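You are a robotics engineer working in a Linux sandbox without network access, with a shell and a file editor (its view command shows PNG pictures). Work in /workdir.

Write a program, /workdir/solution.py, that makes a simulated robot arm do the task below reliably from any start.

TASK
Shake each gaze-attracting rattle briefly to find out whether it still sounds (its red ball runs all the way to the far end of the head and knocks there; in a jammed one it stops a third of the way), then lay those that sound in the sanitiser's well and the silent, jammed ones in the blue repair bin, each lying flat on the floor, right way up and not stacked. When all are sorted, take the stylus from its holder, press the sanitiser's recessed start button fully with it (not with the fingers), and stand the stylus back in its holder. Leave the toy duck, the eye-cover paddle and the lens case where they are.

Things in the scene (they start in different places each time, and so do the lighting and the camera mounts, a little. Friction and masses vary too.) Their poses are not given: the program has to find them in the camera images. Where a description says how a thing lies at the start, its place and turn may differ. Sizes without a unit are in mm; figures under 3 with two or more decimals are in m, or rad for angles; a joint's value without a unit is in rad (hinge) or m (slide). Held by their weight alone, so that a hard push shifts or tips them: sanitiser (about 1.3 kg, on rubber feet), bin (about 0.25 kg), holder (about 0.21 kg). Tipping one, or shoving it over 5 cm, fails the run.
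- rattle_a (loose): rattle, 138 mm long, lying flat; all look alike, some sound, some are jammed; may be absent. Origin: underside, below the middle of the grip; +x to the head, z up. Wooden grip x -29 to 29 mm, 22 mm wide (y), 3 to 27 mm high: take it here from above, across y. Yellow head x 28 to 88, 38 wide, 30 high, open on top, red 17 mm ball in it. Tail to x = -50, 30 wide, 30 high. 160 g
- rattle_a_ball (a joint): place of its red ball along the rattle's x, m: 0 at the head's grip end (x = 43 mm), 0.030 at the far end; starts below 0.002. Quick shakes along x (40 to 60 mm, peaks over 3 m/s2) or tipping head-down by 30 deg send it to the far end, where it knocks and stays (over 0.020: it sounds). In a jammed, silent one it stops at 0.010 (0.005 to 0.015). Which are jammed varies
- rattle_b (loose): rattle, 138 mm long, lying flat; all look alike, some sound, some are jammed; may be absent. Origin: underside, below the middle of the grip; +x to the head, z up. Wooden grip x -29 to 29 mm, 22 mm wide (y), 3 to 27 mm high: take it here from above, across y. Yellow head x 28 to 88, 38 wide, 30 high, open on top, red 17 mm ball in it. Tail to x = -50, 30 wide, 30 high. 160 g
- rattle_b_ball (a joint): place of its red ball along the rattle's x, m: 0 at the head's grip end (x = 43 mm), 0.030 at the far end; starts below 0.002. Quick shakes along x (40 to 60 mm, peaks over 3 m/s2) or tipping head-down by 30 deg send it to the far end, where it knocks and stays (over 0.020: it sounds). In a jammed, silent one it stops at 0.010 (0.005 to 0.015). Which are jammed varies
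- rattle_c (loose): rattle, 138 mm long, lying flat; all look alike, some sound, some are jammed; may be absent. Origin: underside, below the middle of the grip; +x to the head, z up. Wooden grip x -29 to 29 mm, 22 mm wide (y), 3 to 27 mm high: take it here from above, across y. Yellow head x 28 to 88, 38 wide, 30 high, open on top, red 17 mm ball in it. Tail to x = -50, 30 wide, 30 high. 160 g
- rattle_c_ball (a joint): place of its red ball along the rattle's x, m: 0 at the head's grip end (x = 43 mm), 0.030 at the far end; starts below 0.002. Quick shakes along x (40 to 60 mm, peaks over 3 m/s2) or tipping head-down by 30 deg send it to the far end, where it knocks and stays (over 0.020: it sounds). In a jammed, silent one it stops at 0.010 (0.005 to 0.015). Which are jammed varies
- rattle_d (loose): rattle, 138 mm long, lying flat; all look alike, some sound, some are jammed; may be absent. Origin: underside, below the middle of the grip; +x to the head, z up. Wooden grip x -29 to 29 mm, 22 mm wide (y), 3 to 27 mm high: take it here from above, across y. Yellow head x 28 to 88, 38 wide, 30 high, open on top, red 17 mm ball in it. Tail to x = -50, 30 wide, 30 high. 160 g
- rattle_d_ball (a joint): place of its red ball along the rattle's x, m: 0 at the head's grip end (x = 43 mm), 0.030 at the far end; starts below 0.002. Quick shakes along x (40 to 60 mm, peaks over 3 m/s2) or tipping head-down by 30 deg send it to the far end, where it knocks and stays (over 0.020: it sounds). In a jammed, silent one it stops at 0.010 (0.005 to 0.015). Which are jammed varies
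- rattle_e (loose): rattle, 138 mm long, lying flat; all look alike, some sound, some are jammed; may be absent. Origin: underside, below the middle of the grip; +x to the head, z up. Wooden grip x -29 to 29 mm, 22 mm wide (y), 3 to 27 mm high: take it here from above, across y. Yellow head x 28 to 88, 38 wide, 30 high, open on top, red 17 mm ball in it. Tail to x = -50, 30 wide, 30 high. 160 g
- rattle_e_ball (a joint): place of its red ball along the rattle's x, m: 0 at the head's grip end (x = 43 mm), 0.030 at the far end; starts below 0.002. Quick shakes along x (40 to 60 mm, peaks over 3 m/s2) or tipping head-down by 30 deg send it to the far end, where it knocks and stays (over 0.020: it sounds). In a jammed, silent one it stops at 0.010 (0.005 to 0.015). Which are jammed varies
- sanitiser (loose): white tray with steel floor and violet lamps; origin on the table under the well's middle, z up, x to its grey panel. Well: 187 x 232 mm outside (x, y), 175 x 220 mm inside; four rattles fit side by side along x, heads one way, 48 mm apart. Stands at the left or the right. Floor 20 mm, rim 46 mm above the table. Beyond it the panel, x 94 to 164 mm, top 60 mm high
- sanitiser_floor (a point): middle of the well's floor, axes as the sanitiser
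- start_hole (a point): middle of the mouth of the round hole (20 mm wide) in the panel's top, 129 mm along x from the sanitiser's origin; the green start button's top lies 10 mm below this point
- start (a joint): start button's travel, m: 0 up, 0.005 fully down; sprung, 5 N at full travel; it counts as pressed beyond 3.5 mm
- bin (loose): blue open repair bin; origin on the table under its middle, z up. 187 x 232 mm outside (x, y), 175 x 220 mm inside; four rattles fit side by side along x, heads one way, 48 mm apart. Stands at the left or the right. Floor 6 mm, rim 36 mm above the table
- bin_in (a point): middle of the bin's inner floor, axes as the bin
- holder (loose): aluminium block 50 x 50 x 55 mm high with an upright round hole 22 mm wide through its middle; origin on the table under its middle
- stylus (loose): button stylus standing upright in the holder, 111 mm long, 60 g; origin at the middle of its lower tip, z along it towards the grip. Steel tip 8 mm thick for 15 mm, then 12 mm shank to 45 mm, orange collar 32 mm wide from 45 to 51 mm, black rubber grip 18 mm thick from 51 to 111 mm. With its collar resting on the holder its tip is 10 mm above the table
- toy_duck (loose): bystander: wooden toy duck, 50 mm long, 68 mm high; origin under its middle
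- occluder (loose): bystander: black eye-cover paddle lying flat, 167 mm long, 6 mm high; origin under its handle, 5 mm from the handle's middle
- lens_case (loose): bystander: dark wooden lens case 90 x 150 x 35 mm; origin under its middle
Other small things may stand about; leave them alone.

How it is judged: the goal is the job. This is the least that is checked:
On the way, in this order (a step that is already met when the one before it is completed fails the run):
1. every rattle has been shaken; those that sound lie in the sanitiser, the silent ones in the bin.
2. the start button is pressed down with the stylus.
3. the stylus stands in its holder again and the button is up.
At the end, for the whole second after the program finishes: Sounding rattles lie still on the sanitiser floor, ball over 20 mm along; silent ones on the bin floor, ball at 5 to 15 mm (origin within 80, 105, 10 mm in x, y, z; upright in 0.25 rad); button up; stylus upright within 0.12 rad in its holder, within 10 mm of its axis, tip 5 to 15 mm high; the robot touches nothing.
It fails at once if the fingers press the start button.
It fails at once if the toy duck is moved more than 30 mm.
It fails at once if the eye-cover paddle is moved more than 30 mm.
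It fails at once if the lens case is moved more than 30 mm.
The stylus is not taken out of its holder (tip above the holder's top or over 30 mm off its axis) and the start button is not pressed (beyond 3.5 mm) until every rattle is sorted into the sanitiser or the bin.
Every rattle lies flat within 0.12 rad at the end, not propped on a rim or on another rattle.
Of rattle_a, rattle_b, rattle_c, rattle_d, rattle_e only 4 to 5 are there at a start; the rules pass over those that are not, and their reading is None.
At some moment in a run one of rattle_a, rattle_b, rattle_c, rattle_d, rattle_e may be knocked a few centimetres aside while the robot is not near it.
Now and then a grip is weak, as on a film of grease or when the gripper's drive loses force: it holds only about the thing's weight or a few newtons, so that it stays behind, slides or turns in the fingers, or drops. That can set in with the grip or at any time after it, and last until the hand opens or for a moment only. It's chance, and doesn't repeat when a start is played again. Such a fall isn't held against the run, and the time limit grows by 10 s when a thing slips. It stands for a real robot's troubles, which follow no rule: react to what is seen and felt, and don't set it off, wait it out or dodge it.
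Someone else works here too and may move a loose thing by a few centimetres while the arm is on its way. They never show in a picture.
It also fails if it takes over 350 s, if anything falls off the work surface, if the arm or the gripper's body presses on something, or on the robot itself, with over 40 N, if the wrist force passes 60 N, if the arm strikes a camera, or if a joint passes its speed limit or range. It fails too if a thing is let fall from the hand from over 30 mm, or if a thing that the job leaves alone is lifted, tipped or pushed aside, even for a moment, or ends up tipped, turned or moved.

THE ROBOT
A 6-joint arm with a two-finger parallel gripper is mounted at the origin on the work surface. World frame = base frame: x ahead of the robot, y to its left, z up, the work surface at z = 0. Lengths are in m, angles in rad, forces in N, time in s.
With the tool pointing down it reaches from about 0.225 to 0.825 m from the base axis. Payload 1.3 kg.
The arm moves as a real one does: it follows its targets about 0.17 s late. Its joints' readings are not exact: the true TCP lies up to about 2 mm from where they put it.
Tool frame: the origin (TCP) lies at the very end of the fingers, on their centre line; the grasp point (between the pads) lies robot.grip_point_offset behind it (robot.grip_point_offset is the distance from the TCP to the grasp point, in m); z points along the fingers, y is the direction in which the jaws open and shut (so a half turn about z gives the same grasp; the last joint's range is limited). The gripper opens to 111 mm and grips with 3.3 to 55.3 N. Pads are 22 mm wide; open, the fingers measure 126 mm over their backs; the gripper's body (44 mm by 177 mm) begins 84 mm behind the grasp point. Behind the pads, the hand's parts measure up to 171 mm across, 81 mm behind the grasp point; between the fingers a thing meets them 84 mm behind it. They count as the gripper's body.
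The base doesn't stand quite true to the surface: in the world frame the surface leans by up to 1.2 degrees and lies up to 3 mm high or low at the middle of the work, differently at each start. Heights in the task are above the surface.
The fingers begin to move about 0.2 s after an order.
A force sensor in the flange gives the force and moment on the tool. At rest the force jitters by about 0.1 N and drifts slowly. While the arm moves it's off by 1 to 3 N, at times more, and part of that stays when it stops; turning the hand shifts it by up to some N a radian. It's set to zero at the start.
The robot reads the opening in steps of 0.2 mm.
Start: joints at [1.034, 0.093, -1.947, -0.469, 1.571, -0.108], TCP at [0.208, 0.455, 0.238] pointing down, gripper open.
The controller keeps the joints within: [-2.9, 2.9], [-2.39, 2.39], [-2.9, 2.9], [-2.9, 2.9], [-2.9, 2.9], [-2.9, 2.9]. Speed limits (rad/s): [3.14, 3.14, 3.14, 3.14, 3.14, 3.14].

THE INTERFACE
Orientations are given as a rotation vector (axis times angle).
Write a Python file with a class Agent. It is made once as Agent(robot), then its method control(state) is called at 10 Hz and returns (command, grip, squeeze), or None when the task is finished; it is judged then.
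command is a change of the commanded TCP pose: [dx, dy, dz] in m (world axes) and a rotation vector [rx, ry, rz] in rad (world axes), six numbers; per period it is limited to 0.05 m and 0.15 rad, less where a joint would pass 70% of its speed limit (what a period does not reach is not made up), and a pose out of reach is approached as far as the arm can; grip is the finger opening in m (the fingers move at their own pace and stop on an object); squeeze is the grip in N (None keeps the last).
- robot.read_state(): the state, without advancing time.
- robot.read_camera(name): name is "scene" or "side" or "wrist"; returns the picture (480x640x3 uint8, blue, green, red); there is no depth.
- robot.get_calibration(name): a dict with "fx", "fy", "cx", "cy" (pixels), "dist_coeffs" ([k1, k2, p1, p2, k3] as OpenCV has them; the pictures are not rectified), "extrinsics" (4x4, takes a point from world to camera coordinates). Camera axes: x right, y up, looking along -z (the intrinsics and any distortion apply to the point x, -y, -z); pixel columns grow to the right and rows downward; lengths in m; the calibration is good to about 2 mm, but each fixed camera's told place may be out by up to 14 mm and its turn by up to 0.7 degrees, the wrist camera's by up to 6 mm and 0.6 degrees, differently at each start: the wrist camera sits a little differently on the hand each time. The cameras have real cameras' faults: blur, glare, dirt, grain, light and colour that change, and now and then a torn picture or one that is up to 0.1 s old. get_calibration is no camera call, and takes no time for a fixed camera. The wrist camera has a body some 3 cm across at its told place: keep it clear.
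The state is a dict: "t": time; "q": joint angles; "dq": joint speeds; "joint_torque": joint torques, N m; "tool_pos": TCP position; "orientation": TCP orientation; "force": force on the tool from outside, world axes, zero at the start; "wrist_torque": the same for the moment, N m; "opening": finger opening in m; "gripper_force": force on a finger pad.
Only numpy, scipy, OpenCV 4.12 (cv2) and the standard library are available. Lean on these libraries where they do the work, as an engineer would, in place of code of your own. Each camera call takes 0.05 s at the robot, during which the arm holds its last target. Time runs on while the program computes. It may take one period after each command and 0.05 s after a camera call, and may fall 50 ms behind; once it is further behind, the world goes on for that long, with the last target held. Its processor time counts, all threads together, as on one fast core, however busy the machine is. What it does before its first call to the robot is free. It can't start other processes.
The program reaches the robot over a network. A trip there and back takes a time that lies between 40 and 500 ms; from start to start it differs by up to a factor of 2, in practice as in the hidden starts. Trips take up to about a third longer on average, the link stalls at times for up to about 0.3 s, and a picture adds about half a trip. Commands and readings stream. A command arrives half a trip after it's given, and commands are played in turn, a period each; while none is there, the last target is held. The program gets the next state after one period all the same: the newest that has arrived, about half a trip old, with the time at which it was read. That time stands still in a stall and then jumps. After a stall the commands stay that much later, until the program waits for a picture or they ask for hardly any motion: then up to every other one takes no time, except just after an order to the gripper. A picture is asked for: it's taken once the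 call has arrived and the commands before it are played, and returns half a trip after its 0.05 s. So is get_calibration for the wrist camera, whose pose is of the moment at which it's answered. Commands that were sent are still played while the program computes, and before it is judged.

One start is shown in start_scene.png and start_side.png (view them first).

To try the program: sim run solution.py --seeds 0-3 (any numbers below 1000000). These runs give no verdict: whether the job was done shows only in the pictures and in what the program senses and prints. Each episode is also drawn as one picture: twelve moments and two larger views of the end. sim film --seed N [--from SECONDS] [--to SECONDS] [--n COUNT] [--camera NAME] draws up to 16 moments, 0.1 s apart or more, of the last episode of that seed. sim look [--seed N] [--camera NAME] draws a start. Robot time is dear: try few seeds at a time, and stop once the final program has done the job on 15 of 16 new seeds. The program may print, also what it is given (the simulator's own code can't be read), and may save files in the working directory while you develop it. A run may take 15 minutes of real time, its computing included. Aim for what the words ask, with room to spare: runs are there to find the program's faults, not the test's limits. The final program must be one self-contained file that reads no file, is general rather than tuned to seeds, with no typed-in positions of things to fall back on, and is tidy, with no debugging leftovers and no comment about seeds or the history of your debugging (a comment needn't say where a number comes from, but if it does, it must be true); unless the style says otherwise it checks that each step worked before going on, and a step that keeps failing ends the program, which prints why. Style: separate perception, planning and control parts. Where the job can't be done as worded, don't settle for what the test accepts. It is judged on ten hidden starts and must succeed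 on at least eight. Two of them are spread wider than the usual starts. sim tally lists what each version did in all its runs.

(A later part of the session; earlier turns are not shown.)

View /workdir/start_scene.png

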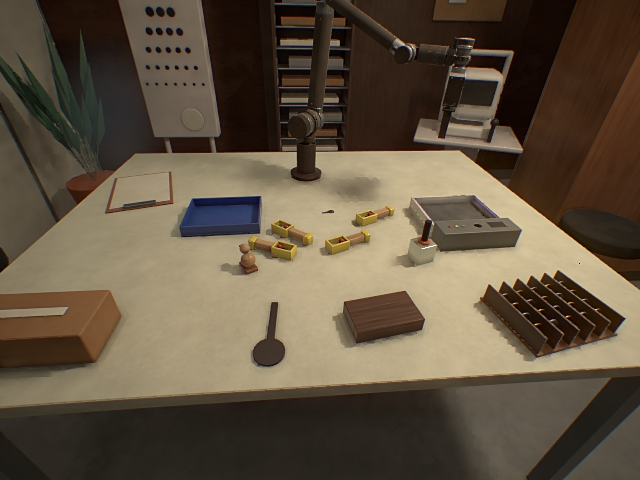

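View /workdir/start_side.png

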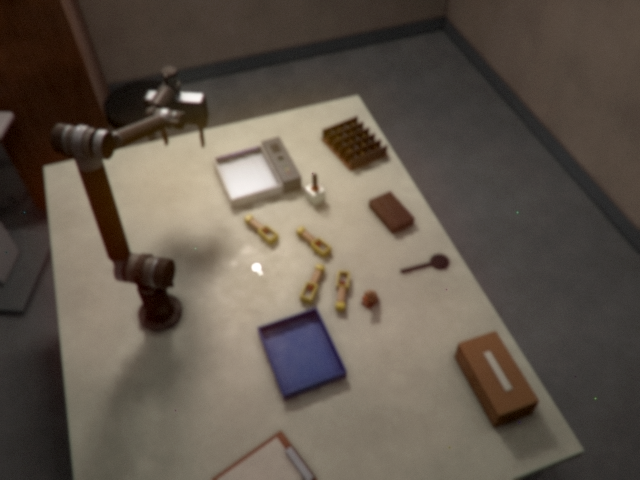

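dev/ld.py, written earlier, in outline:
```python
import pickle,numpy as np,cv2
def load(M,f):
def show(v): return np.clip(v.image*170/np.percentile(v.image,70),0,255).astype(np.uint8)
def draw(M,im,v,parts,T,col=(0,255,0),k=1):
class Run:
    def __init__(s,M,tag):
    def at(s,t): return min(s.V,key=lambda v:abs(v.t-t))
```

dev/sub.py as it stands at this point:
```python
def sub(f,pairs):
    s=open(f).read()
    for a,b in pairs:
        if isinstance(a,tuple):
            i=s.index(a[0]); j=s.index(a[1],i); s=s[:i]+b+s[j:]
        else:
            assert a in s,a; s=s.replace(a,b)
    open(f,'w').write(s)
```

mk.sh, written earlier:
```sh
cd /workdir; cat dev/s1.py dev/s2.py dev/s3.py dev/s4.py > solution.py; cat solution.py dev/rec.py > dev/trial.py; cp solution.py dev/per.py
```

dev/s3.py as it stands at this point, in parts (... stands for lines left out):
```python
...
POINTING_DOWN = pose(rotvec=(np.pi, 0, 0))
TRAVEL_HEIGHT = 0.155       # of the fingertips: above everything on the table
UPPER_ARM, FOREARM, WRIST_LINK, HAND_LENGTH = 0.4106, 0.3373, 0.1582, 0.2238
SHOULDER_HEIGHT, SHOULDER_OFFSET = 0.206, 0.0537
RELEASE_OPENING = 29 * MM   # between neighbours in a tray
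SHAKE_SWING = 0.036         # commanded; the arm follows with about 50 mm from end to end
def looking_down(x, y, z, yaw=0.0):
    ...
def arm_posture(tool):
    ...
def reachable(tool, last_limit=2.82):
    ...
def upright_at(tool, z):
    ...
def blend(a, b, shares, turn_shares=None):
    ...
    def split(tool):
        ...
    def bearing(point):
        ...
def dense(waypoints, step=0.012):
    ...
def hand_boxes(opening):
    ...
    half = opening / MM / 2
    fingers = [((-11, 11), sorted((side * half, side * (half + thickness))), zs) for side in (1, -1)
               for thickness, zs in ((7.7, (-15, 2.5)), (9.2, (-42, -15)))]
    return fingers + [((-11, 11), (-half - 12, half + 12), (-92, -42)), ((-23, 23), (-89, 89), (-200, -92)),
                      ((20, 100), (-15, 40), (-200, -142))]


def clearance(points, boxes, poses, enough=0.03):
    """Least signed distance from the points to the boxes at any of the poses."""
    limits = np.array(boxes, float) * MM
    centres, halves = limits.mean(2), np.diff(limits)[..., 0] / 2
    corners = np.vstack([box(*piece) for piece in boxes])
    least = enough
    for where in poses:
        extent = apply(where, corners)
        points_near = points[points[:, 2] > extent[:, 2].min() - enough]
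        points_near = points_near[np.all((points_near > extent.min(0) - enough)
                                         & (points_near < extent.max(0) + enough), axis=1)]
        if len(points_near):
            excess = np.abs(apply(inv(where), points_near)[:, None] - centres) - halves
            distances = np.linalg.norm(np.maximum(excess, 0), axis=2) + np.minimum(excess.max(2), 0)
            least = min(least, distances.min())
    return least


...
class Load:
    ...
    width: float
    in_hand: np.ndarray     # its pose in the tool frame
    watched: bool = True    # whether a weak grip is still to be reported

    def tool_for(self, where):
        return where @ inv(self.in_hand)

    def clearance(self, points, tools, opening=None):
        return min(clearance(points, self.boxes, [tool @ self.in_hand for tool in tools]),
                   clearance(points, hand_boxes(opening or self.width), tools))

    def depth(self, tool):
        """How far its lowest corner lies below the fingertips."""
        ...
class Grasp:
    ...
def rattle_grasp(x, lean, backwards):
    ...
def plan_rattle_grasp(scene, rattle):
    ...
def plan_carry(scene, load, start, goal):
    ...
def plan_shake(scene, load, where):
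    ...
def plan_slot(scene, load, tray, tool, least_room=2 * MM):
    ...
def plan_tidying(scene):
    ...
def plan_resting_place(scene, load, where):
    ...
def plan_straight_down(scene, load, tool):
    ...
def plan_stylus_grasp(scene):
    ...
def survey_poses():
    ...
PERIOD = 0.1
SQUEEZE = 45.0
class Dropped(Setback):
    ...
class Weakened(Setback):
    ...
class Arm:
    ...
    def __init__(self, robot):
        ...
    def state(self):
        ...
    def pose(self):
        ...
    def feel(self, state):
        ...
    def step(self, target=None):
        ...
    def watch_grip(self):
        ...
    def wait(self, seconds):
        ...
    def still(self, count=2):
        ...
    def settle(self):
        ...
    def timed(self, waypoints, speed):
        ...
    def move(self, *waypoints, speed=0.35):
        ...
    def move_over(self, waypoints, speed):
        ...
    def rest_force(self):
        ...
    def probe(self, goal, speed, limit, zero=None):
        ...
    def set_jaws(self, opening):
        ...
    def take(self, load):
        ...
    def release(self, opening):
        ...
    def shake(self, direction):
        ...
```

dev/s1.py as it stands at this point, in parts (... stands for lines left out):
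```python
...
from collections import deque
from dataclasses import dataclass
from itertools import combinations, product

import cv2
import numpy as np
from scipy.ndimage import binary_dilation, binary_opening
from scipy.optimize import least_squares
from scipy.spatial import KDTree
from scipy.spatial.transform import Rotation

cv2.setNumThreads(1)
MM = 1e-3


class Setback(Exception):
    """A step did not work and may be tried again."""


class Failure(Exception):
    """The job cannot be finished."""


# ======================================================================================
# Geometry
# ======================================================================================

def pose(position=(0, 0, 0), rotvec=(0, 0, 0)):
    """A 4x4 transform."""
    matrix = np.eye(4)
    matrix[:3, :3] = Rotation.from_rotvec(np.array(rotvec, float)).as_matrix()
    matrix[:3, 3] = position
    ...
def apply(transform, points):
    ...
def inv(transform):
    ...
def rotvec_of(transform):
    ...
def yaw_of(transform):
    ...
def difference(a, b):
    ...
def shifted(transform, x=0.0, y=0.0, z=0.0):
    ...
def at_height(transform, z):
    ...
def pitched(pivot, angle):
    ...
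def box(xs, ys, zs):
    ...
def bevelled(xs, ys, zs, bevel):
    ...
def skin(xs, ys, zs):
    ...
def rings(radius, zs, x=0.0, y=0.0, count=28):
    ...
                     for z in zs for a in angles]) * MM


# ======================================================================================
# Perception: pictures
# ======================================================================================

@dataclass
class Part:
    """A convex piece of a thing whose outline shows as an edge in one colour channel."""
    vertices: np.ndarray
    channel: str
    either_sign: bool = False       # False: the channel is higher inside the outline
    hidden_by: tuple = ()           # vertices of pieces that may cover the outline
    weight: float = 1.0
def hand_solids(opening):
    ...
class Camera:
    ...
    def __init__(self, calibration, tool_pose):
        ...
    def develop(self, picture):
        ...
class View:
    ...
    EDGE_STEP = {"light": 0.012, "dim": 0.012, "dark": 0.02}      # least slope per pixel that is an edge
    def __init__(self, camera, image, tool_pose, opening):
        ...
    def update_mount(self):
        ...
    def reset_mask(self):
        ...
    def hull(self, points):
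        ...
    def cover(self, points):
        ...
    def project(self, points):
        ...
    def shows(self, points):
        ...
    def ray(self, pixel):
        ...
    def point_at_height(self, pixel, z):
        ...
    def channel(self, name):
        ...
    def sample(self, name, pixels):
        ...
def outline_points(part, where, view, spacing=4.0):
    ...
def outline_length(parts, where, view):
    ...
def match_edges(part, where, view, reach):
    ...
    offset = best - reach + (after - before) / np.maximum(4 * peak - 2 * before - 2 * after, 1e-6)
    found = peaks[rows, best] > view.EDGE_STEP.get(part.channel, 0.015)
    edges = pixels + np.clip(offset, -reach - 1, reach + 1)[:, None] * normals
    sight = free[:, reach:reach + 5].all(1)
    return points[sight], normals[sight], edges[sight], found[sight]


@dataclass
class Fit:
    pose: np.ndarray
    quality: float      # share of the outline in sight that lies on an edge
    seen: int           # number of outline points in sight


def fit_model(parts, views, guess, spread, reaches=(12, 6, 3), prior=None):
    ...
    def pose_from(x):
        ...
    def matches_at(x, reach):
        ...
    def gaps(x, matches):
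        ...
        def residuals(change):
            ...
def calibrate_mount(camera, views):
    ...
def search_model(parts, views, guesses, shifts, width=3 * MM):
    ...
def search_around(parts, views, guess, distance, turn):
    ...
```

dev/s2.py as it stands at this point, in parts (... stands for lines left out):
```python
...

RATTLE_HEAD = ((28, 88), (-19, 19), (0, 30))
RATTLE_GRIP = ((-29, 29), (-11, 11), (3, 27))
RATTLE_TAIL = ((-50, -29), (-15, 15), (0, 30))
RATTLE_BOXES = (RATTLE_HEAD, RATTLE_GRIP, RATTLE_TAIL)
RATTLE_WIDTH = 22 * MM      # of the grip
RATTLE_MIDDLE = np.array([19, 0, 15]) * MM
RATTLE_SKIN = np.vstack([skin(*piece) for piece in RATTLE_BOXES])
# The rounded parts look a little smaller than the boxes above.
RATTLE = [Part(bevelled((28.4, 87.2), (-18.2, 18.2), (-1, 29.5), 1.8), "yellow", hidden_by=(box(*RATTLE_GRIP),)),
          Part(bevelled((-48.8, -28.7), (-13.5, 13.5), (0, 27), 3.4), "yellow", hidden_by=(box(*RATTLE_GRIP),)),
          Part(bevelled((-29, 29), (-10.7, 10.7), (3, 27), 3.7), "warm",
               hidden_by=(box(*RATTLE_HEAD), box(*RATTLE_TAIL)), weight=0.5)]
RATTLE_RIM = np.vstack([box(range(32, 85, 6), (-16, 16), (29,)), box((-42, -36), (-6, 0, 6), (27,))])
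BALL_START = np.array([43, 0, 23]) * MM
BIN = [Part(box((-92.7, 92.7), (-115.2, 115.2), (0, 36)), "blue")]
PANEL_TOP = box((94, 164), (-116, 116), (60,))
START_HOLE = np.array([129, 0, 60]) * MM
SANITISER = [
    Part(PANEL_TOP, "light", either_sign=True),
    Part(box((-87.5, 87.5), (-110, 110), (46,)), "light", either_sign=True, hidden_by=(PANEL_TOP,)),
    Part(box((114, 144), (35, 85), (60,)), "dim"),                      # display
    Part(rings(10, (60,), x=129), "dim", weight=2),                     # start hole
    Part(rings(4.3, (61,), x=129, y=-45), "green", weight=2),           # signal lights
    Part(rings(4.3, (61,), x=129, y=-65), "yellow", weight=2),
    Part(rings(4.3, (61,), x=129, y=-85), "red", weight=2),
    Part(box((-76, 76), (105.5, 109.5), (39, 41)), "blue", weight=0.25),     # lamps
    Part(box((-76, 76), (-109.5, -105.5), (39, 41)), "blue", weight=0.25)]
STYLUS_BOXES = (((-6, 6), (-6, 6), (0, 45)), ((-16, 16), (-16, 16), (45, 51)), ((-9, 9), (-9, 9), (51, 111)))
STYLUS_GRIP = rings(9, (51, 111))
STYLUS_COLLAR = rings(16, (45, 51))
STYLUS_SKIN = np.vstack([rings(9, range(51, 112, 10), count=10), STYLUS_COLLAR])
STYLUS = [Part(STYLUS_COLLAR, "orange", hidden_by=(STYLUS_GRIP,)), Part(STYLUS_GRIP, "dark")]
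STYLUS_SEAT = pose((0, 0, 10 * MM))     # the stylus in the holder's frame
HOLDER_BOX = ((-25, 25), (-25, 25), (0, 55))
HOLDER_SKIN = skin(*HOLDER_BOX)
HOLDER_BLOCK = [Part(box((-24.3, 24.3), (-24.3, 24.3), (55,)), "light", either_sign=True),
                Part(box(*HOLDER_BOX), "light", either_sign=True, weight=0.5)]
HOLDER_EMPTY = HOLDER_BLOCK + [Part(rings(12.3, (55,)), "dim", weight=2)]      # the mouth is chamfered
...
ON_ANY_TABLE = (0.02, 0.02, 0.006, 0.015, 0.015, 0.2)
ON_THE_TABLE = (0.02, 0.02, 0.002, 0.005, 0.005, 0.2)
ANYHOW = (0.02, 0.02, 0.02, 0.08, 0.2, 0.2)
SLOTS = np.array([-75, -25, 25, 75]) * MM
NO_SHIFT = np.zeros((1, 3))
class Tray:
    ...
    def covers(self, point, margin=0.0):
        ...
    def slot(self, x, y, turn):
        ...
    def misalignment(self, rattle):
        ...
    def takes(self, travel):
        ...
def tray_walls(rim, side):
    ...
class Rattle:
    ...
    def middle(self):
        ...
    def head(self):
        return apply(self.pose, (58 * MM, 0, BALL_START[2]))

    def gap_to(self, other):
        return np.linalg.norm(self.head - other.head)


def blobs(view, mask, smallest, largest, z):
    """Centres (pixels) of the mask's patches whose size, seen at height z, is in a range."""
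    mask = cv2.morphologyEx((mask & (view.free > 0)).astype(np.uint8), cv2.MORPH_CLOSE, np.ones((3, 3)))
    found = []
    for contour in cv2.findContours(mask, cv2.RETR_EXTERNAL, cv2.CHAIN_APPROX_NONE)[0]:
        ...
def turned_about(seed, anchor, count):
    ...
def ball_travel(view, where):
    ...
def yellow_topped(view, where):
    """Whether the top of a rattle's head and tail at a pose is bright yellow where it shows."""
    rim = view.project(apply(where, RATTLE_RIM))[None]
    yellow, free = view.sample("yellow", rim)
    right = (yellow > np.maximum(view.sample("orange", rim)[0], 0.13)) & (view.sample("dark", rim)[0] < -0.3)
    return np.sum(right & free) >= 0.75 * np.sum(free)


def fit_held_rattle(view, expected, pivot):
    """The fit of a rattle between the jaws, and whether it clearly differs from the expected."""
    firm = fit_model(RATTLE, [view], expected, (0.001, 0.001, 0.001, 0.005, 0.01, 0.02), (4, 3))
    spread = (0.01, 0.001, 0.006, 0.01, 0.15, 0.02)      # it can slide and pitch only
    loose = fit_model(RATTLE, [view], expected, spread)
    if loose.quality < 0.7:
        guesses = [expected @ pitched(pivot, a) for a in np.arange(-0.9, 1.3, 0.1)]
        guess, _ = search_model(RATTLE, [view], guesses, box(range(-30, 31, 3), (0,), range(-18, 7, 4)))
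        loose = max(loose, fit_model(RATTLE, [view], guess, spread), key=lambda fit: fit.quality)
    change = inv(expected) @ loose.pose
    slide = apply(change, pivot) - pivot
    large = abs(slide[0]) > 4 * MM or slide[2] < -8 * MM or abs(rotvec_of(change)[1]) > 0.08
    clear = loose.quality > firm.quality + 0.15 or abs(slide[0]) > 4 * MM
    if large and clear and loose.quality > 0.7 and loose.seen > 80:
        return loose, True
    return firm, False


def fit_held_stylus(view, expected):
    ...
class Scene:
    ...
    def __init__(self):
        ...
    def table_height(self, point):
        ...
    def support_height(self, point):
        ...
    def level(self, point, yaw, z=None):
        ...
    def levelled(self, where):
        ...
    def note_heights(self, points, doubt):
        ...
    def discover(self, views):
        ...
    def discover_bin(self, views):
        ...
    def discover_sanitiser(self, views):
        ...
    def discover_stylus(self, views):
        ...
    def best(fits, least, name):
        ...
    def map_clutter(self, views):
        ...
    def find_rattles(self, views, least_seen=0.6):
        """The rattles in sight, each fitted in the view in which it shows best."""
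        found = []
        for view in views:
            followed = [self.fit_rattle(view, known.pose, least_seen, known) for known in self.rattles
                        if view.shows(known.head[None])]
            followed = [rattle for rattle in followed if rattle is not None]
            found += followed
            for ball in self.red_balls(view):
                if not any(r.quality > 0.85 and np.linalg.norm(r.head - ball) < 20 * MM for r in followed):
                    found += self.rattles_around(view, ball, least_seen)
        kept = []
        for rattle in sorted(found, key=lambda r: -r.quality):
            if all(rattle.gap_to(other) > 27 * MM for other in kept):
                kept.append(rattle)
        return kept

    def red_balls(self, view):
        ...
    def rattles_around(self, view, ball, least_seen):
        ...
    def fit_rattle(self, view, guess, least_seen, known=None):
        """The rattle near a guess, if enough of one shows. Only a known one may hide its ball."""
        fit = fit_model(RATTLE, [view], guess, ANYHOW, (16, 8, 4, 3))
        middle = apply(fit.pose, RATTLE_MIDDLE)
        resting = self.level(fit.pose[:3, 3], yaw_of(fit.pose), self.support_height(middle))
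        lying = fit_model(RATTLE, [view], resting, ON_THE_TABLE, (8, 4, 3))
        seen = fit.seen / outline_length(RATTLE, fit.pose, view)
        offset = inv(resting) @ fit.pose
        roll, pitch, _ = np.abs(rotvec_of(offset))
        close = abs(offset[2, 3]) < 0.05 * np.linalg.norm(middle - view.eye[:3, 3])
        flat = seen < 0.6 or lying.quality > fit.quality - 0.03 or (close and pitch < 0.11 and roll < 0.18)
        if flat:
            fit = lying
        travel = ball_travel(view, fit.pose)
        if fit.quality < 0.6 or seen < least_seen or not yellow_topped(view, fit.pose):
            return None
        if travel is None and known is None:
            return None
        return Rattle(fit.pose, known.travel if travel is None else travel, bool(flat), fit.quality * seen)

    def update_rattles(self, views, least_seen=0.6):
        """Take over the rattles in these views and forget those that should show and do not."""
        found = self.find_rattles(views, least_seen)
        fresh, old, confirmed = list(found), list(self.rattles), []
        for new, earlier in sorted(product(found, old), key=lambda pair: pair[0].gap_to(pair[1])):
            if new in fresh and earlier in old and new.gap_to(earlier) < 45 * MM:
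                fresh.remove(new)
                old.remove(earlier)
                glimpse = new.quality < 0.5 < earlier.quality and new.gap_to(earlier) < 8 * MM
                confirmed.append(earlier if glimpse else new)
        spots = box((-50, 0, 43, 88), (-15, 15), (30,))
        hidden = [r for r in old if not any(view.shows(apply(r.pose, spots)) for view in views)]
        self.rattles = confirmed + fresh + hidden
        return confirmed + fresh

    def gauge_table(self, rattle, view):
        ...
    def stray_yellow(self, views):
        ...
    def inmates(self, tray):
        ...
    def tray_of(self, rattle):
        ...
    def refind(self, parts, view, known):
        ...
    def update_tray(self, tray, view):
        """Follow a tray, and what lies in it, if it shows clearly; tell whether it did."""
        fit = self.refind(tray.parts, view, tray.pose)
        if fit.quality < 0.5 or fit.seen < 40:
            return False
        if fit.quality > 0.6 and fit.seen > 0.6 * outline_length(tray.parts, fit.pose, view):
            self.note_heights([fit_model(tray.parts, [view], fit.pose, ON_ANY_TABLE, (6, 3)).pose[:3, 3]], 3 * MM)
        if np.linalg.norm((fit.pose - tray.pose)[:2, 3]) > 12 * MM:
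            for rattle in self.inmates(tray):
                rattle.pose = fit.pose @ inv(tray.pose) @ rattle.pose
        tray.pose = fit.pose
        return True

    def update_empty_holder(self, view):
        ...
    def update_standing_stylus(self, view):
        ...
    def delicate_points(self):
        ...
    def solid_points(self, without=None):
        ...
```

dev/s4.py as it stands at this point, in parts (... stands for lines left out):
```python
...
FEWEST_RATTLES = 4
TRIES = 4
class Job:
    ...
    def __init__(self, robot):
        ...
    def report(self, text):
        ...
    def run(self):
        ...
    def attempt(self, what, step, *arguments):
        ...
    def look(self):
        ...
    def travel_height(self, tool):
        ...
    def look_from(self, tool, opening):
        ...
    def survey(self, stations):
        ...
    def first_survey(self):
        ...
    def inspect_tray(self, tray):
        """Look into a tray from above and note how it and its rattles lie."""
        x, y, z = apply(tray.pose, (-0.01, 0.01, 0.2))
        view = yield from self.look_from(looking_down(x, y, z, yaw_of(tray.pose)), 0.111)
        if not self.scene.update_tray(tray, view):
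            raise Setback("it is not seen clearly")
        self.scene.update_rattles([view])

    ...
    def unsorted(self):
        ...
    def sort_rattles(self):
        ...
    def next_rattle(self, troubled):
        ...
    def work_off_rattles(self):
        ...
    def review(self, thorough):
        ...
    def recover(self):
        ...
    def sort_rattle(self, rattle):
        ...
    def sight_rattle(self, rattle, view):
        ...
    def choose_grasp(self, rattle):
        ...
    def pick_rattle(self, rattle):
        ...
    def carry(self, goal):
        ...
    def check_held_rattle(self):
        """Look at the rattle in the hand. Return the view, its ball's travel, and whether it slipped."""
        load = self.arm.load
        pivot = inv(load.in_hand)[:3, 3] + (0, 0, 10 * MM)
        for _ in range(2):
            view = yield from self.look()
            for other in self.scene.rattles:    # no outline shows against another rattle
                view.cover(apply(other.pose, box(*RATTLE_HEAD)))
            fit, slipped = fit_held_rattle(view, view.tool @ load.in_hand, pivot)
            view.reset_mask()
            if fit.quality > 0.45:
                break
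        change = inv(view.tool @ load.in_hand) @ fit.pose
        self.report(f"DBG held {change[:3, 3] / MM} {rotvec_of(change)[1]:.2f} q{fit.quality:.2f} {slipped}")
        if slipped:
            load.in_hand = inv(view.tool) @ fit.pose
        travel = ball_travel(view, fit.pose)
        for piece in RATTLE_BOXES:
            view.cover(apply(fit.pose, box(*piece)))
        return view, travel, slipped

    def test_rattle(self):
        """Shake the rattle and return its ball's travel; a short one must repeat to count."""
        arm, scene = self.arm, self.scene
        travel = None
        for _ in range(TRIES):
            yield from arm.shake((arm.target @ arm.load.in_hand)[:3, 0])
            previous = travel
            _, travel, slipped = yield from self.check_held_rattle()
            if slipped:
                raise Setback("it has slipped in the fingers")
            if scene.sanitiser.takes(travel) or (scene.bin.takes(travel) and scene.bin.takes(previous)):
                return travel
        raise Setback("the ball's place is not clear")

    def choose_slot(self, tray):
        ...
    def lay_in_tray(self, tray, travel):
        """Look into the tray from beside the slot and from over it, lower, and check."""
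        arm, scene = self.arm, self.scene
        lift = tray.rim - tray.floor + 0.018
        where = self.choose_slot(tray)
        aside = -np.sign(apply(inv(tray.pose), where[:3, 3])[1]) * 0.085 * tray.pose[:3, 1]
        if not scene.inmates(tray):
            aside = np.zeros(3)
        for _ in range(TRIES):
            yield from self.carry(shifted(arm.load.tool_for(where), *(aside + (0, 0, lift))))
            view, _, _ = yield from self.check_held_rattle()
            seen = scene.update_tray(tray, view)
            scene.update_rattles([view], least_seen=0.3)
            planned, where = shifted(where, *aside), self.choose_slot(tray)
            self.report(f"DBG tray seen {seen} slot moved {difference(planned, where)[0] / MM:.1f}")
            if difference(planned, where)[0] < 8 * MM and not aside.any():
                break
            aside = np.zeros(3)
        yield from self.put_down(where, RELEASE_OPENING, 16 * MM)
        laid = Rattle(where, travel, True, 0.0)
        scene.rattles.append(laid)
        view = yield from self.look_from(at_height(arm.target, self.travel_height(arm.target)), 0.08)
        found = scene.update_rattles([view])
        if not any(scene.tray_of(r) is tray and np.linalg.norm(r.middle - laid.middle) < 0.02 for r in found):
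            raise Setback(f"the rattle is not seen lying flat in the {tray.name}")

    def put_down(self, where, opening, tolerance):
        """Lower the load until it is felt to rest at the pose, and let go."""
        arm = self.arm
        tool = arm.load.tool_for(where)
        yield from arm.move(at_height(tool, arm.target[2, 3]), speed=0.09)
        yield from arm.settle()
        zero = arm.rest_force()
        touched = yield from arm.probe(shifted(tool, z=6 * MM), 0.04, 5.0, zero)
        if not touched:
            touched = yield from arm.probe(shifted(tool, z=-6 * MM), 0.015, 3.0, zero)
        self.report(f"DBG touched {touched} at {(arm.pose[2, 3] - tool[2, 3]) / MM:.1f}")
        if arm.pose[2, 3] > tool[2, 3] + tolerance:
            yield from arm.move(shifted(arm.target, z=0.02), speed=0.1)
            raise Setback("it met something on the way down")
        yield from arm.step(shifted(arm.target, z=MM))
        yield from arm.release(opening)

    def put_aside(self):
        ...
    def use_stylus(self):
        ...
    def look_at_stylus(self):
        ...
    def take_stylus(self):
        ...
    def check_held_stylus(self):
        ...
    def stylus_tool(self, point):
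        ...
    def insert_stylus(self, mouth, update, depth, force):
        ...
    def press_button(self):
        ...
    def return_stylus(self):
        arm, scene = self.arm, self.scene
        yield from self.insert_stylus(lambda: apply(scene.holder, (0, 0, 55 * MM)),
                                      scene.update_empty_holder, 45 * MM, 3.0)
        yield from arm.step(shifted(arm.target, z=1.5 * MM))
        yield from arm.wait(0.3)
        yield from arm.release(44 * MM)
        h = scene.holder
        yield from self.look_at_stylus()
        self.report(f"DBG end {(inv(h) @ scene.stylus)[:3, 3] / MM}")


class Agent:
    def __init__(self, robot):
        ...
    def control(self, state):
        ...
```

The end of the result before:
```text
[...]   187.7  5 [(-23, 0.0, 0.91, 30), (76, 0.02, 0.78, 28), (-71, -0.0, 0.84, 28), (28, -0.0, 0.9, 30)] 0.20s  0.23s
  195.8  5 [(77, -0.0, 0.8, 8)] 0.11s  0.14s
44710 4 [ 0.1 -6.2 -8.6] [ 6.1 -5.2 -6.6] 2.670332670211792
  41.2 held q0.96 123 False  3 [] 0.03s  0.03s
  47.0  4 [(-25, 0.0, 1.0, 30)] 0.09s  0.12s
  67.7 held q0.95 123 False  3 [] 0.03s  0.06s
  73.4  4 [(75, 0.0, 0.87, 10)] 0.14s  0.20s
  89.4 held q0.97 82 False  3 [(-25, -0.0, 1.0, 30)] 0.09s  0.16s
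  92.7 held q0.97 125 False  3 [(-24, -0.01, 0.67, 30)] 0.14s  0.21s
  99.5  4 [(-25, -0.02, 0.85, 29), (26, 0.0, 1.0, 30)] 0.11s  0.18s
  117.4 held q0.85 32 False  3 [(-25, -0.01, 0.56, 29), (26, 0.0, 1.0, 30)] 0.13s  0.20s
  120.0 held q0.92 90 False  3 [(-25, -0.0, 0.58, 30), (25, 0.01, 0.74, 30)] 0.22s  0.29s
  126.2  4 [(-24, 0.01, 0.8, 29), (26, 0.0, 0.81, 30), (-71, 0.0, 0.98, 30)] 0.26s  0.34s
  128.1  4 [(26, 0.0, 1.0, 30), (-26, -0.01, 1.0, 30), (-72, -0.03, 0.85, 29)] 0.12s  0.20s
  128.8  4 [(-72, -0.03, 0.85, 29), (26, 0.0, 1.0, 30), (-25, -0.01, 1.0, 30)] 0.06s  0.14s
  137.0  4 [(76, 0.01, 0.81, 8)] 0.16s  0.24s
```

```bash
cd /workdir; cat > dev/b9.py <<'E'
import sys; sys.path.insert(0,'dev')
import per as M; from per import *; from ld import *
import pickle
rows=[]
for tag in sys.argv[1:]:
    r=Run(M,tag); sc=Scene(); sc.discover(r.V[:6]); sc.plane=r.d['plane']
    for v in r.V[6:]:
        if v.opening<.025: continue
        for x in sc.update_rattles([v]):
            fit=fit_model(RATTLE,[v],x.pose,ANYHOW,(16,8,4,3)); mid=apply(fit.pose,RATTLE_MIDDLE)
            rest=sc.level(fit.pose[:3,3],yaw_of(fit.pose),sc.support_height(mid)); ly=fit_model(RATTLE,[v],rest,ON_THE_TABLE,(8,4,3))
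            off=inv(rest)@fit.pose; seen=fit.seen/outline_length(RATTLE,fit.pose,v)
            W=[]
            for piv,a in(((-.05,0,0),.2),((.088,0,0),-.2)):
                g=rest@pitched(piv,a); 
                # slide along the ray so that it overlays
                m=apply(g,RATTLE_MIDDLE); e=v.eye[:3,3]; m0=apply(ly.pose,RATTLE_MIDDLE); p=e+(m0-e)*(m[2]-e[2])/(m0[2]-e[2]); g=shifted(g,*(p-m))
                W.append(fit_model(RATTLE,[v],g,ON_THE_TABLE,(16,8,4,3)).quality)
            rows.append((int(tag),v.t,np.linalg.norm(mid-v.eye[:3,3]),seen,fit.quality,ly.quality,*rotvec_of(off)[:2],off[2,3]*1e3,*W,any(t.covers(mid) for t in sc.trays)))
pickle.dump(rows,open('dev/flat_%s.pkl'%sys.argv[1],'wb'))
E
ls data; (python3 dev/b9.py 95712 41713 & python3 dev/b9.py 26615 44710 & python3 dev/b9.py 70328 49469 & python3 dev/b9.py 76705 21112 & wait) 2>&1 | tail; python3 - <<'E'
import pickle,glob,numpy as np
np.set_printoptions(precision=2,suppress=True,linewidth=170)
R=np.vstack([pickle.load(open(f,'rb')) for f in glob.glob('/workdir/dev/flat_*.pkl')]); R=R[R[:,3]>.6]; print(len(R))
d=R[:,4]-R[:,5]; print('flat',np.percentile(d,[50,90,95,99,100])); 
for k in (9,10): print('propped',np.percentile(R[:,5]-R[:,k],[0,1,5,10,25,50]))
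print(R[d>.06]); print(np.percentile(np.abs(R[:,6:9]),[50,90,99,100],axis=0))
E
```

```text
looks
mounts.pkl
mounts2.pkl
p1_21112.pkl
p1_44072.pkl
p2_17280.pkl
p2_25163.pkl
p2_70328.pkl
p2_78071.pkl
r_17280.pkl
r_21112.pkl
r_25163.pkl
r_26615.pkl
r_26615s.pkl
r_41713.pkl
r_41713s.pkl
r_44072.pkl
r_44710.pkl
r_49469.pkl
r_70328.pkl
r_76705.pkl
r_78071.pkl
r_95712.pkl
340
flat [0.   0.1  0.16 0.27 0.46]
propped [-0.32 -0.17 -0.03  0.02  0.06  0.2 ]
propped [-0.29 -0.1   0.02  0.05  0.12  0.17]
[[70328.     137.63     0.32     0.96     0.94     0.76     0.14     0.07     0.21     0.74     0.69     1.  ]
 [49469.     109.55     0.3      1.       0.99     0.9      0.03     0.01     6.79     0.79     0.8      1.  ]
 [49469.     159.18     0.28     0.93     0.99     0.92    -0.01     0.01     6.7      0.66     0.81     1.  ]
 [49469.     161.47     0.54     1.       0.98     0.92     0.01     0.05     8.24     0.92     0.78     1.  ]
 [49469.     163.49     0.62     1.       1.       0.91    -0.       0.04    10.22     0.95     0.72     1.  ]
 [49469.     165.3      0.61     1.       0.83     0.48    -0.05     0.15    -2.98     0.8      0.77     1.  ]
 [49469.     175.23     0.35     0.96     0.99     0.87    -0.08     0.01     7.96     0.75     0.8      1.  ]
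 [49469.     175.23     0.35     1.       1.       0.87     0.02     0.02     7.86     0.8      0.8      1.  ]
 [76705.     133.23     0.28     0.94     1.       0.92     0.01    -0.01     8.92     0.59     0.79     1.  ]
 [76705.     161.38     0.29     1.       0.99     0.86     0.06     0.03     4.66     0.79     0.69     1.  ]
 [76705.     179.82     0.35     1.       1.       0.9     -0.05     0.06     4.71     0.83     0.79     1.  ]
 [76705.     183.53     0.33     0.97     0.96     0.88    -0.05     0.01     6.89     0.8      0.8      1.  ]
 [76705.     183.53     0.34     1.       0.91     0.83     0.07     0.1      3.08     0.82     0.76     1.  ]
 [21112.      18.68     0.32     1.       0.86     0.6      0.17     0.17     0.85     0.64     0.57     0.  ]
 [21112.      99.17     0.31     1.       0.98     0.82     0.07     0.05     0.53     0.83     0.82     1.  ]
 [21112.     128.37     0.6      1.       1.       0.91     0.01     0.07     0.39     0.97     0.79     1.  ]
 [21112.     133.7      0.6      1.       0.92     0.8     -0.01    -0.09    -3.59     0.85     0.78     1.  ]
 [21112.     141.75     0.35     1.       0.98     0.91     0.06     0.04     3.34     0.85     0.78     1.  ]
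 [26615.      39.49     0.27     1.       1.       0.9      0.02    -0.02     9.62     0.62     0.85     1.  ]
 [26615.      65.55     0.28     1.       1.       0.91     0.02    -0.01     9.62     0.61     0.85     1.  ]
 [26615.      92.42     0.27     1.       0.98     0.9      0.01    -0.02    11.02     0.59     0.83     1.  ]
 [26615.     138.1      0.29     1.       0.97     0.84    -0.01    -0.01    10.66     0.64     0.56     1.  ]
 [26615.     138.1      0.28     1.       0.89     0.64    -0.14     0.01     8.52     0.7      0.73     1.  ]
 [26615.     139.89     0.22     0.76     0.93     0.84     0.       0.01     9.04     0.2      0.59     1.  ]
 [26615.     139.89     0.22     1.       0.79     0.55    -0.15     0.08     4.73     0.6      0.58     1.  ]
 [26615.     158.07     0.28     1.       0.95     0.76     0.1      0.03     9.26     0.75     0.72     1.  ]
 [26615.     158.07     0.28     1.       0.99     0.89     0.02    -0.01     9.85     0.59     0.82     1.  ]
 [26615.     185.88     0.31     0.86     0.72     0.42     0.07     0.1     -5.37     0.68     0.53     1.  ]
 [26615.     185.88     0.28     0.95     1.       0.9     -0.04    -0.01     8.77     0.69     0.85     1.  ]
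 [26615.     185.88     0.28     1.       0.96     0.74     0.14     0.03     9.55     0.69     0.7      1.  ]
 [26615.     185.88     0.27     1.       1.       0.89     0.03    -0.02    10.67     0.59     0.72     1.  ]
 [26615.     186.09     0.28     0.95     1.       0.9     -0.03    -0.       8.66     0.68     0.85     1.  ]
 [26615.     186.09     0.27     1.       0.97     0.87     0.03    -0.03    10.59     0.62     0.73     1.  ]
 [26615.     186.09     0.32     0.88     0.7      0.43     0.04     0.04   -13.54     0.7      0.56     1.  ]
 [26615.     186.09     0.28     1.       0.94     0.72     0.12     0.05     8.9      0.73     0.69     1.  ]
 [26615.     187.66     0.33     1.       0.9      0.76     0.1      0.09     9.07     0.74     0.75     1.  ]
 [26615.     187.66     0.32     1.       1.       0.9     -0.01    -0.01    10.94     0.61     0.82     1.  ]
 [26615.     187.66     0.33     1.       0.93     0.82    -0.12     0.04     7.79     0.82     0.72     1.  ]
 [26615.     195.76     0.35     1.       0.95     0.8      0.11     0.07     5.59     0.76     0.76     1.  ]
 [44710.      73.42     0.3      1.       0.99     0.87     0.01     0.02     8.22     0.64     0.82     1.  ]
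 [44710.      99.48     0.29     0.93     0.99     0.9     -0.06    -0.01     7.05     0.79     0.85     1.  ]
 [44710.     126.22     0.29     1.       0.91     0.8      0.07     0.03     5.77     0.81     0.72     1.  ]
 [44710.     136.97     0.35     1.       0.97     0.81     0.12     0.07     7.53     0.77     0.74     1.  ]
 [95712.     131.89     0.21     0.84     0.87     0.65    -0.06     0.       6.53     0.52     0.52     1.  ]
 [95712.     131.89     0.21     1.       0.91     0.72     0.03    -0.09     2.09     0.62     0.42     1.  ]
 [95712.     200.78     0.29     1.       1.       0.93     0.01    -0.03     9.82     0.61     0.82     1.  ]
 [41713.      23.9      0.26     0.73     0.92     0.81    -0.06     0.      -4.       0.81     0.81     0.  ]
 [41713.      41.55     0.28     1.       1.       0.87     0.      -0.05    11.61     0.6      0.82     1.  ]
 [41713.      70.08     0.28     0.93     1.       0.92    -0.01    -0.01    11.26     0.58     0.86     1.  ]
 [41713.     125.49     0.3      0.9      0.7      0.5      0.02    -0.07     7.24     0.47     0.55     1.  ]
 [41713.     125.49     0.3      1.       0.83     0.74     0.07     0.09     3.28     0.7      0.75     1.  ]
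 [41713.     125.49     0.27     1.       0.82     0.68     0.01    -0.15    14.38     0.63     0.67     1.  ]
 [41713.     125.49     0.28     0.9      0.67     0.21     0.02    -0.29    23.57     0.4      0.34     1.  ]
 [41713.     127.08     0.33     1.       0.89     0.81     0.04    -0.03     8.48     0.61     0.69     1.  ]
 [41713.     127.08     0.32     1.       0.93     0.82     0.07     0.02     8.14     0.69     0.82     1.  ]
 [41713.     127.08     0.3      1.       0.91     0.68     0.02    -0.21    18.36     0.61     0.65     1.  ]
 [41713.     161.23     0.34     1.       0.89     0.83     0.01     0.02     7.35     0.55     0.75     1.  ]
 [41713.     163.4      0.36     1.       0.98     0.83     0.09     0.07     6.52     0.81     0.75     1.  ]
 [41713.     168.11     0.57     1.       0.88     0.61    -0.      -0.02    12.38     0.76     0.71     1.  ]
 [41713.     171.13     0.33     0.97     1.       0.91     0.02    -0.03    13.86     0.83     0.82     1.  ]
 [41713.     171.13     0.32     1.       1.       0.93     0.05    -0.04    12.31     0.6      0.75     1.  ]]
[[ 0.01  0.02  3.36]
 [ 0.06  0.07  8.85]
 [ 0.14  0.15 14.18]
 [ 0.17  0.29 23.57]]
```

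```bash
cd /workdir; cat > dev/e2.py <<'E'
import sys; sys.path.insert(0,'dev')
from sub import sub
s=open('dev/s3.py').read(); i=s.index('def clearance('); j=s.index('@dataclass\nclass Load'); cl=s[i:j]
sub('dev/s3.py',[(cl,'')])
sub('dev/s1.py',[('# ======================================================================================\n# Perception: pictures',cl+'# ======================================================================================\n# Perception: pictures')])
sub('dev/s2.py',[
(("        offset = inv(resting) @ fit.pose","        if flat:"),'''        offset = inv(resting) @ fit.pose
        roll, pitch, _ = np.abs(rotvec_of(offset))
        raised = offset[2, 3] > 0.05 * np.linalg.norm(middle - view.eye[:3, 3])
        better = seen > 0.6 and fit.quality > max(0.75, lying.quality + 0.03)
        doubtful = (raised or pitch > 0.11 or roll > 0.18) and self.in_the_way_of(resting)
        flat = not (better and (doubtful or max(roll, pitch) > 0.35))
'''),
("    def update_rattles(",'''    def in_the_way_of(self, where):
        """Whether a wall or another rattle lies where a rattle would lie flat, so may prop it."""
        head = apply(where, HEAD_MIDDLE)
        others = [apply(r.pose, RATTLE_SKIN) for r in self.rattles if np.linalg.norm(r.head - head) > 20 * MM]
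        walls = [apply(tray.pose, tray.skin) for tray in self.trays]
        return clearance(np.vstack(walls + others), RATTLE_BOXES, [where]) < -2 * MM

    def update_rattles('''),
("apply(self.pose, (58 * MM, 0, BALL_START[2]))","apply(self.pose, HEAD_MIDDLE)"),
("RATTLE_SKIN =","HEAD_MIDDLE = np.array([58, 0, 23]) * MM\nRATTLE_SKIN ="),
('''        return np.linalg.norm(self.head - other.head)
''','''        return np.linalg.norm(self.head - other.head)

    def excludes(self, other):
        """Whether the two cannot both be there."""
        axis = box(range(-40, 81, 10), (0,), (15,))
        apart = cdist(apply(self.pose, axis), apply(other.pose, axis)).min()
        return self.gap_to(other) < 27 * MM or (self.flat and other.flat and apart < 15 * MM)
'''),
("            if all(rattle.gap_to(other) > 27 * MM for other in kept):","            if not any(rattle.excludes(other) for other in kept):"),
(("        spots = box((-50, 0, 43","        return confirmed + fresh"),'''        missed = [r for r in old if not any(r.excludes(other) for other in found)
                  and not any(plainly_gone(view, r.pose) for view in views)]
        self.rattles = confirmed + fresh + missed
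'''),
("forget those that should show and do not","forget those whose place is empty"),
("def fit_held_rattle(",'''def plainly_gone(view, where):
    """Whether the place of a rattle's head is in sight and shows little yellow."""
    top = apply(where, box(range(28, 89, 3), range(-18, 19, 3), (30,)))
    return view.shows(top) and np.mean(view.sample("yellow", view.project(top)[None])[0] > 0.15) < 0.25


def fit_held_rattle('''),
("fit.seen > 0.6 * outline_length(tray.parts, fit.pose, view)","fit.seen > 350"),
])
sub('dev/s1.py',[("from scipy.spatial.transform","from scipy.spatial.distance import cdist\nfrom scipy.spatial.transform")])
E
python3 dev/e2.py; sh dev/mk.sh
(python3 dev/b8.py 95712 41713 > o1.txt & python3 dev/b8.py 26615 44710 >o2.txt & python3 dev/b8.py 70328 49469 >o3.txt &  python3 dev/b8.py 76705 21112 >o4.txt; wait); cat o1.txt o2.txt o3.txt o4.txt | grep -E '^[0-9]|NONFLAT| H |  [^45] \[|False  [^34] '
```

```text
95712 5 [ 0.7  6.6 -3.6] [ 1.6  9.5 -1.7] 2.920182466506958
  34.3 held q0.98 129 False H -10.7 vs -7.1  4 [] 0.07s  0.07s
  79.9 held q0.12 90 False H -10.9 vs -7.6  4 [(69, -0.0, 0.62, 30), (10, 0.03, 0.84, 30)] 0.24s  0.30s
  118.3 held q0.98 88 False H -11.0 vs -8.3  4 [(-72, 0.01, 0.83, 30), (11, 0.05, 0.89, 30)] 0.22s  0.27s
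  139.2 held q0.97 118 False H -11.1 vs -8.9  4 [(-72, 0.0, 0.96, 30), (67, -0.0, 0.51, 31)] 0.23s  0.28s
  143.3 held q0.98 89 False H -10.9 vs -9.2  4 [(-71, -0.0, 0.89, 30), (67, -0.01, 0.51, 31)] 0.22s  0.28s
41713 5 [-4.5  8.5 -3.6] [-2.9  6.5 -1.7] 3.501321315765381
  35.5 held q0.72 123 False H -0.0 vs 0.1  4 [] 0.46s  0.46s
  63.0 held q0.80 125 False H 1.1 vs 0.6  4 [(-24, -0.01, 0.79, 28)] 0.55s  0.60s
  115.8 held q0.70 29 False H 0.8 vs 0.8  4 [(-23, 0.0, 0.63, 30), (25, -0.0, 0.94, 30)] 0.60s  0.69s
26615 5 [-10.3   0.8  -1.1] [-8.4  1.6  0.3] 3.162482500076294
  33.3 held q1.00 138 False H 2.5 vs 1.5  4 [] 0.53s  0.53s
  84.9 held q1.00 81 False H 2.1 vs 2.1  4 [(-70, 0.02, 0.64, 30), (17, -0.28, 0.86, 31)] 0.22s  0.28s
  146.2 held q0.95 124 False H 1.5 vs 2.0  4 [(76, -0.01, 0.54, 30), (-72, -0.0, 0.63, 29)] 0.36s  0.45s
  147.2 held q0.92 126 False H 1.3 vs 1.9  4 [(76, -0.01, 0.54, 30), (-71, 0.0, 0.63, 29)] 0.35s  0.43s
  152.4 held q0.99 102 False H 2.2 vs 1.9  4 [(76, 0.01, 0.51, 29), (-70, 0.01, 0.63, 29)] 0.35s  0.44s
  179.7 held q0.99 82 False H 2.1 vs 2.0  4 [(28, 0.01, 0.55, 30), (-71, 0.02, 0.67, 29), (76, 0.01, 0.77, 29)] 0.38s  0.47s
44710 4 [ 0.1 -6.2 -8.6] [ 6.1 -5.2 -6.6] 3.38352632522583
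  41.2 held q0.96 123 False H -12.0 vs -10.0  3 [] 0.06s  0.06s
  67.7 held q0.95 123 False  3 [] 0.03s  0.07s
  89.4 held q0.97 82 False  3 [(-25, -0.0, 1.0, 30)] 0.12s  0.20s
  92.7 held q0.97 125 False H -11.2 vs -10.3  3 [(-25, -0.02, 0.61, 30)] 0.20s  0.28s
  117.4 held q0.89 34 False H -11.1 vs -10.5  3 [(-25, -0.02, 0.51, 29), (26, 0.0, 1.0, 30)] 0.18s  0.27s
  120.0 held q0.92 90 False  3 [(-25, -0.0, 0.55, 30), (25, 0.01, 0.76, 30)] 0.29s  0.38s
70328 4 [-4.7  8.7 -4.6] [ 3.2 14.6 -2.9] 2.7943520545959473
  37.8 held q0.98 126 False H 1.6 vs 0.5  3 [] 0.07s  0.07s
  66.0 held q0.98 121 False  3 [] 0.04s  0.08s
  94.0 held q0.83 65 False  3 [(-26, -0.01, 0.55, 30)] 0.47s  0.55s
  96.5 held q0.91 130 False H 1.3 vs 1.3  3 [(-28, -0.02, 0.71, 29)] 0.17s  0.25s
  128.9 held q0.96 75 False  3 [(73, -0.01, 0.98, 10)] 0.08s  0.17s
  131.0 held q1.00 121 False  3 [(71, -0.01, 0.98, 10)] 0.17s  0.26s
49469 5 [-2.  -2.2 -4.5] [-2.9 -1.3 -2.3] 3.0504512786865234
  126.3 held q0.93 128 [-5.9  0.1 -0.2] H -4.6 vs -3.5  4 [] 0.06s  0.11s
  152.3 held q0.99 130 False H -4.0 vs -3.6  4 [(-25, -0.01, 0.78, 29)] 0.22s  0.31s
76705 5 [-6.1 -7.9 -6.2] [-7.5 -8.  -3.1] 3.0004355907440186
  31.1 held q1.00 135 False H -0.8 vs -1.3  4 [] 0.08s  0.08s
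  80.4 held q0.99 74 False H -0.6 vs -0.4  4 [(25, 0.0, 0.99, 30)] 0.08s  0.17s
  82.5 held q0.88 102 False H -0.3 vs -0.4  4 [(25, -0.01, 0.57, 30)] 0.64s  0.73s
  125.0 held q0.94 32 False H -0.8 vs -0.4  4 [(-26, 0.0, 0.59, 30), (25, -0.01, 0.97, 30)] 0.20s  0.29s
  152.1 held q0.97 34 False H -0.6 vs -0.4  4 [(71, 0.0, 0.71, 30), (24, -0.01, 0.85, 30), (-27, 0.0, 0.76, 30)] 0.30s  0.40s
21112 4 [-2.8 10.8 -2.9] [-0.5  8.5  0.5] 2.8971102237701416
  34.0 held q0.96 135 False  3 [] 0.04s  0.04s
  63.3 held q0.81 102 False  3 [(75, -0.0, 0.98, 11)] 0.22s  0.26s
  65.3 held q0.65 130 False  3 [(74, -0.0, 0.98, 11)] 0.22s  0.26s
  93.2 held q0.89 98 False  3 [(-23, -0.01, 0.59, 10), (75, -0.0, 0.79, 10)] 0.13s  0.16s
  117.7 held q0.89 131 False H 2.4 vs 3.4  3 [] 0.08s  0.12s
```

```bash
cd /workdir; cat > dev/e3.py <<'E'
import sys,re; sys.path.insert(0,'dev')
from sub import sub
s=open('dev/s4.py').read()
s=''.join(l for l in s.splitlines(True) if 'DBG' not in l)
open('dev/s4.py','w').write(s)
sub('dev/s4.py',[("        h = scene.holder\n",""),("        change = inv(view.tool @ load.in_hand) @ fit.pose\n",""),
("            seen = scene.update_tray(tray, view)","            scene.update_tray(tray, view)"),
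('''        touched = yield from arm.probe(shifted(tool, z=6 * MM), 0.04, 5.0, zero)
        if not touched:
            touched = yield from arm.probe(shifted(tool, z=-6 * MM), 0.015, 3.0, zero)
''','''        if not (yield from arm.probe(shifted(tool, z=6 * MM), 0.04, 5.0, zero)):
            yield from arm.probe(shifted(tool, z=-8 * MM), 0.015, 3.0, zero)
'''),
("        if slipped:\n            load.in_hand","        if slipped:\n            self.report(\"the rattle has shifted in the fingers\")\n            load.in_hand"),
])
sub('dev/s2.py',[("ON_ANY_TABLE, (6, 3)).pose[:3, 3]], 3 * MM)","ON_ANY_TABLE, (6, 3)).pose[:3, 3]], 2 * MM)")])
E
python3 dev/e3.py
cat >> dev/rec.py <<'E'
_rel=Arm.release
def _release(s,o):
    if s.load is not None: print('        DBG release at',(s.pose@s.load.in_hand)[:3,3]*1e3,'F',s.state['force'])
    yield from _rel(s,o)
Arm.release=_release
_rv=Job.review
def _review(s,t):
    r=yield from _rv(s,t)
    for tr in s.scene.trays: print('        DBG',tr.name,[(np.round(apply(inv(tr.pose),x.pose[:3,3])*1e3).tolist(),round(float(yaw_of(inv(tr.pose)@x.pose)),2),round(float(x.quality),2),round(x.travel*1e3)) for x in s.scene.inmates(tr)])
    return r
Job.review=_review
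E
sh dev/mk.sh; sim run dev/trial.py --seeds 7,40,41,42 > out.txt; cut -c1-260 out.txt
```

```text
seed 7: ran (186.94 s, 12.03 s of it while the program computed)
  peaks (forces smoothed over 0.04 s; joint_speed as a share of its limit): {'wrist_N': 10.57, 'joint_speed': 0.43}; upsets: ['rattle_c knocked at 41.5 s']
  printed:
    tag 95712
      15.5 s  found 5 rattles
      29.4 s  ball at 30 mm: this one goes into the sanitiser
            DBG release at [ 411.71 -315.77   12.94] F [-1.89 -2.12  5.49]
      50.9 s  ball at 31 mm: this one goes into the sanitiser
            DBG release at [ 405.98 -464.88    9.67] F [-2.06 -0.82  8.91]
      75.8 s  ball at 31 mm: this one goes into the sanitiser
            DBG release at [ 406.41 -419.41    9.66] F [-1.31 -1.69  7.25]
     101.3 s  ball at 31 mm: this one goes into the sanitiser
            DBG release at [ 408.67 -377.74   10.03] F [-2.73 -0.75  9.85]
     128.9 s  ball at 10 mm: this one goes into the bin
            DBG release at [525.72 290.68   8.9 ] F [-2.2  -3.84  5.93]
            DBG bin [([-14.0, -77.0, 5.0], -0.01, 0.85, 8)]
            DBG sanitiser [([-38.0, 58.0, 22.0], 0.04, 1.0, 30), ([-22.0, 11.0, 23.0], 0.0, 0.99, 30), ([-21.0, -76.0, 22.0], -0.02, 0.79, 30), ([-22.0, -31.0, 24.0], 0.01, 1.0, 30)]
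     150.0 s  all 5 rattles are sorted
     169.7 s  start button pressed
            DBG release at [613.22 151.42   9.42] F [ 0.81 -3.76  5.96]
     185.2 s  done
seed 40: ran (160.27 s, 8.03 s of it while the program computed)
  peaks (forces smoothed over 0.04 s; joint_speed as a share of its limit): {'wrist_N': 10.49, 'joint_speed': 0.44}; upsets: ['rattle_d knocked at 30.6 s']
  printed:
    tag 50171
      13.9 s  found 4 rattles
      28.3 s  ball at 30 mm: this one goes into the sanitiser
            DBG release at [ 433.95 -316.72   24.28] F [-2.44  2.45  9.14]
      50.5 s  ball at 29 mm: this one goes into the sanitiser
            DBG release at [ 428.45 -467.29   27.8 ] F [-0.56  1.44  6.78]
      78.0 s  ball at 10 mm: this one goes into the bin
            DBG release at [533.2  326.27   2.48] F [-1.79 -2.24  9.37]
      98.6 s  ball at 30 mm: this one goes into the sanitiser
            DBG release at [ 429.36 -416.96   24.02] F [-2.    2.02 10.13]
            DBG bin [([-17.0, -73.0, 9.0], -0.01, 0.96, 10)]
            DBG sanitiser [([-19.0, -25.0, 22.0], -0.0, 1.0, 30), ([-20.0, 76.0, 22.0], -0.02, 0.98, 30), ([-18.0, -76.0, 21.0], -0.02, 0.86, 30)]
     125.3 s  all 4 rattles are sorted
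     143.9 s  start button pressed
            DBG release at [ 657.86 -124.83    9.53] F [ 0.92 -0.77  6.99]
     158.6 s  done
seed 41: ran (161.83 s, 8.53 s of it while the program computed)
  peaks (forces smoothed over 0.04 s; joint_speed as a share of its limit): {'wrist_N': 13.83, 'joint_speed': 0.44}; upsets: ['rattle_a was moved 15 mm at 17.6 s']
  printed:
    tag 86162
      13.2 s  found 4 rattles
      27.1 s  ball at 30 mm: this one goes into the sanitiser
            DBG release at [521.74 194.48  16.3 ] F [-3.8  -1.41  9.22]
      47.7 s  ball at 28 mm: this one goes into the sanitiser
            DBG release at [516.84 343.57  15.82] F [-2.13 -0.88  5.75]
      77.2 s  ball at 10 mm: this one goes into the bin
            DBG release at [ 343.62 -181.32    8.57] F [-4.72  2.91 12.69]
     102.7 s  ball at 10 mm: this one goes into the bin
            DBG release at [ 343.19 -332.26   10.22] F [-2.66  2.61 10.31]
            DBG bin [([-14.0, 77.0, 6.0], 0.01, 0.86, 8), ([-15.0, -78.0, 6.0], -0.01, 0.82, 8)]
            DBG sanitiser [([-20.0, 74.0, 23.0], 0.02, 0.99, 30), ([-15.0, -75.0, 21.0], -0.02, 0.8, 29)]
     124.7 s  all 4 rattles are sorted
     145.0 s  start button pressed
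            DBG release at [ 584.36 -271.47   13.79] F [ 1.38 -2.22  8.33]
     160.2 s  done
seed 42: ran (197.92 s, 11.02 s of it while the program computed)
  peaks (forces smoothed over 0.04 s; joint_speed as a share of its limit): {'wrist_N': 10.93, 'joint_speed': 0.43}; upsets: ['rattle_b knocked at 36.6 s']
  printed:
    tag 05977
      14.6 s  found 5 rattles
      26.6 s  ball at 31 mm: this one goes into the sanitiser
            DBG release at [374.12 323.42  20.62] F [ 1.53 -1.57  2.26]
      52.3 s  ball at 11 mm: this one goes into the bin
            DBG release at [ 367.19 -385.75    1.42] F [-0.85  0.56 10.38]
      77.8 s  ball at 31 mm: this one goes into the sanitiser
            DBG release at [371.09 474.76  24.23] F [-1.5  -3.3  10.25]
     110.7 s  ball at 10 mm: this one goes into the bin
            DBG release at [ 370.77 -536.6     0.51] F [-0.15 -0.56  7.7 ]
     138.0 s  ball at 31 mm: this one goes into the sanitiser
            DBG release at [371.82 424.51  25.81] F [-1.08 -3.92  8.6 ]
            DBG bin [([-16.0, -78.0, 7.0], 0.02, 0.83, 8), ([-17.0, 75.0, 9.0], -0.01, 0.91, 10)]
            DBG sanitiser [([-16.0, 27.0, 22.0], -0.0, 1.0, 30), ([-15.0, 77.0, 21.0], -0.0, 0.88, 30), ([-16.0, -79.0, 19.0], 0.01, 0.73, 28)]
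     162.2 s  all 5 rattles are sorted
     180.4 s  start button pressed
            DBG release at [ 572.65 -283.02    6.63] F [ 1.7  -2.61  6.29]
     196.2 s  done
seed 7 drawn, picture: /workdir/pics/film_26_7.png
seed 40 drawn, picture: /workdir/pics/film_26_40.png
seed 41 drawn, picture: /workdir/pics/film_26_41.png
seed 42 drawn, picture: /workdir/pics/film_26_42.png
4 run
```

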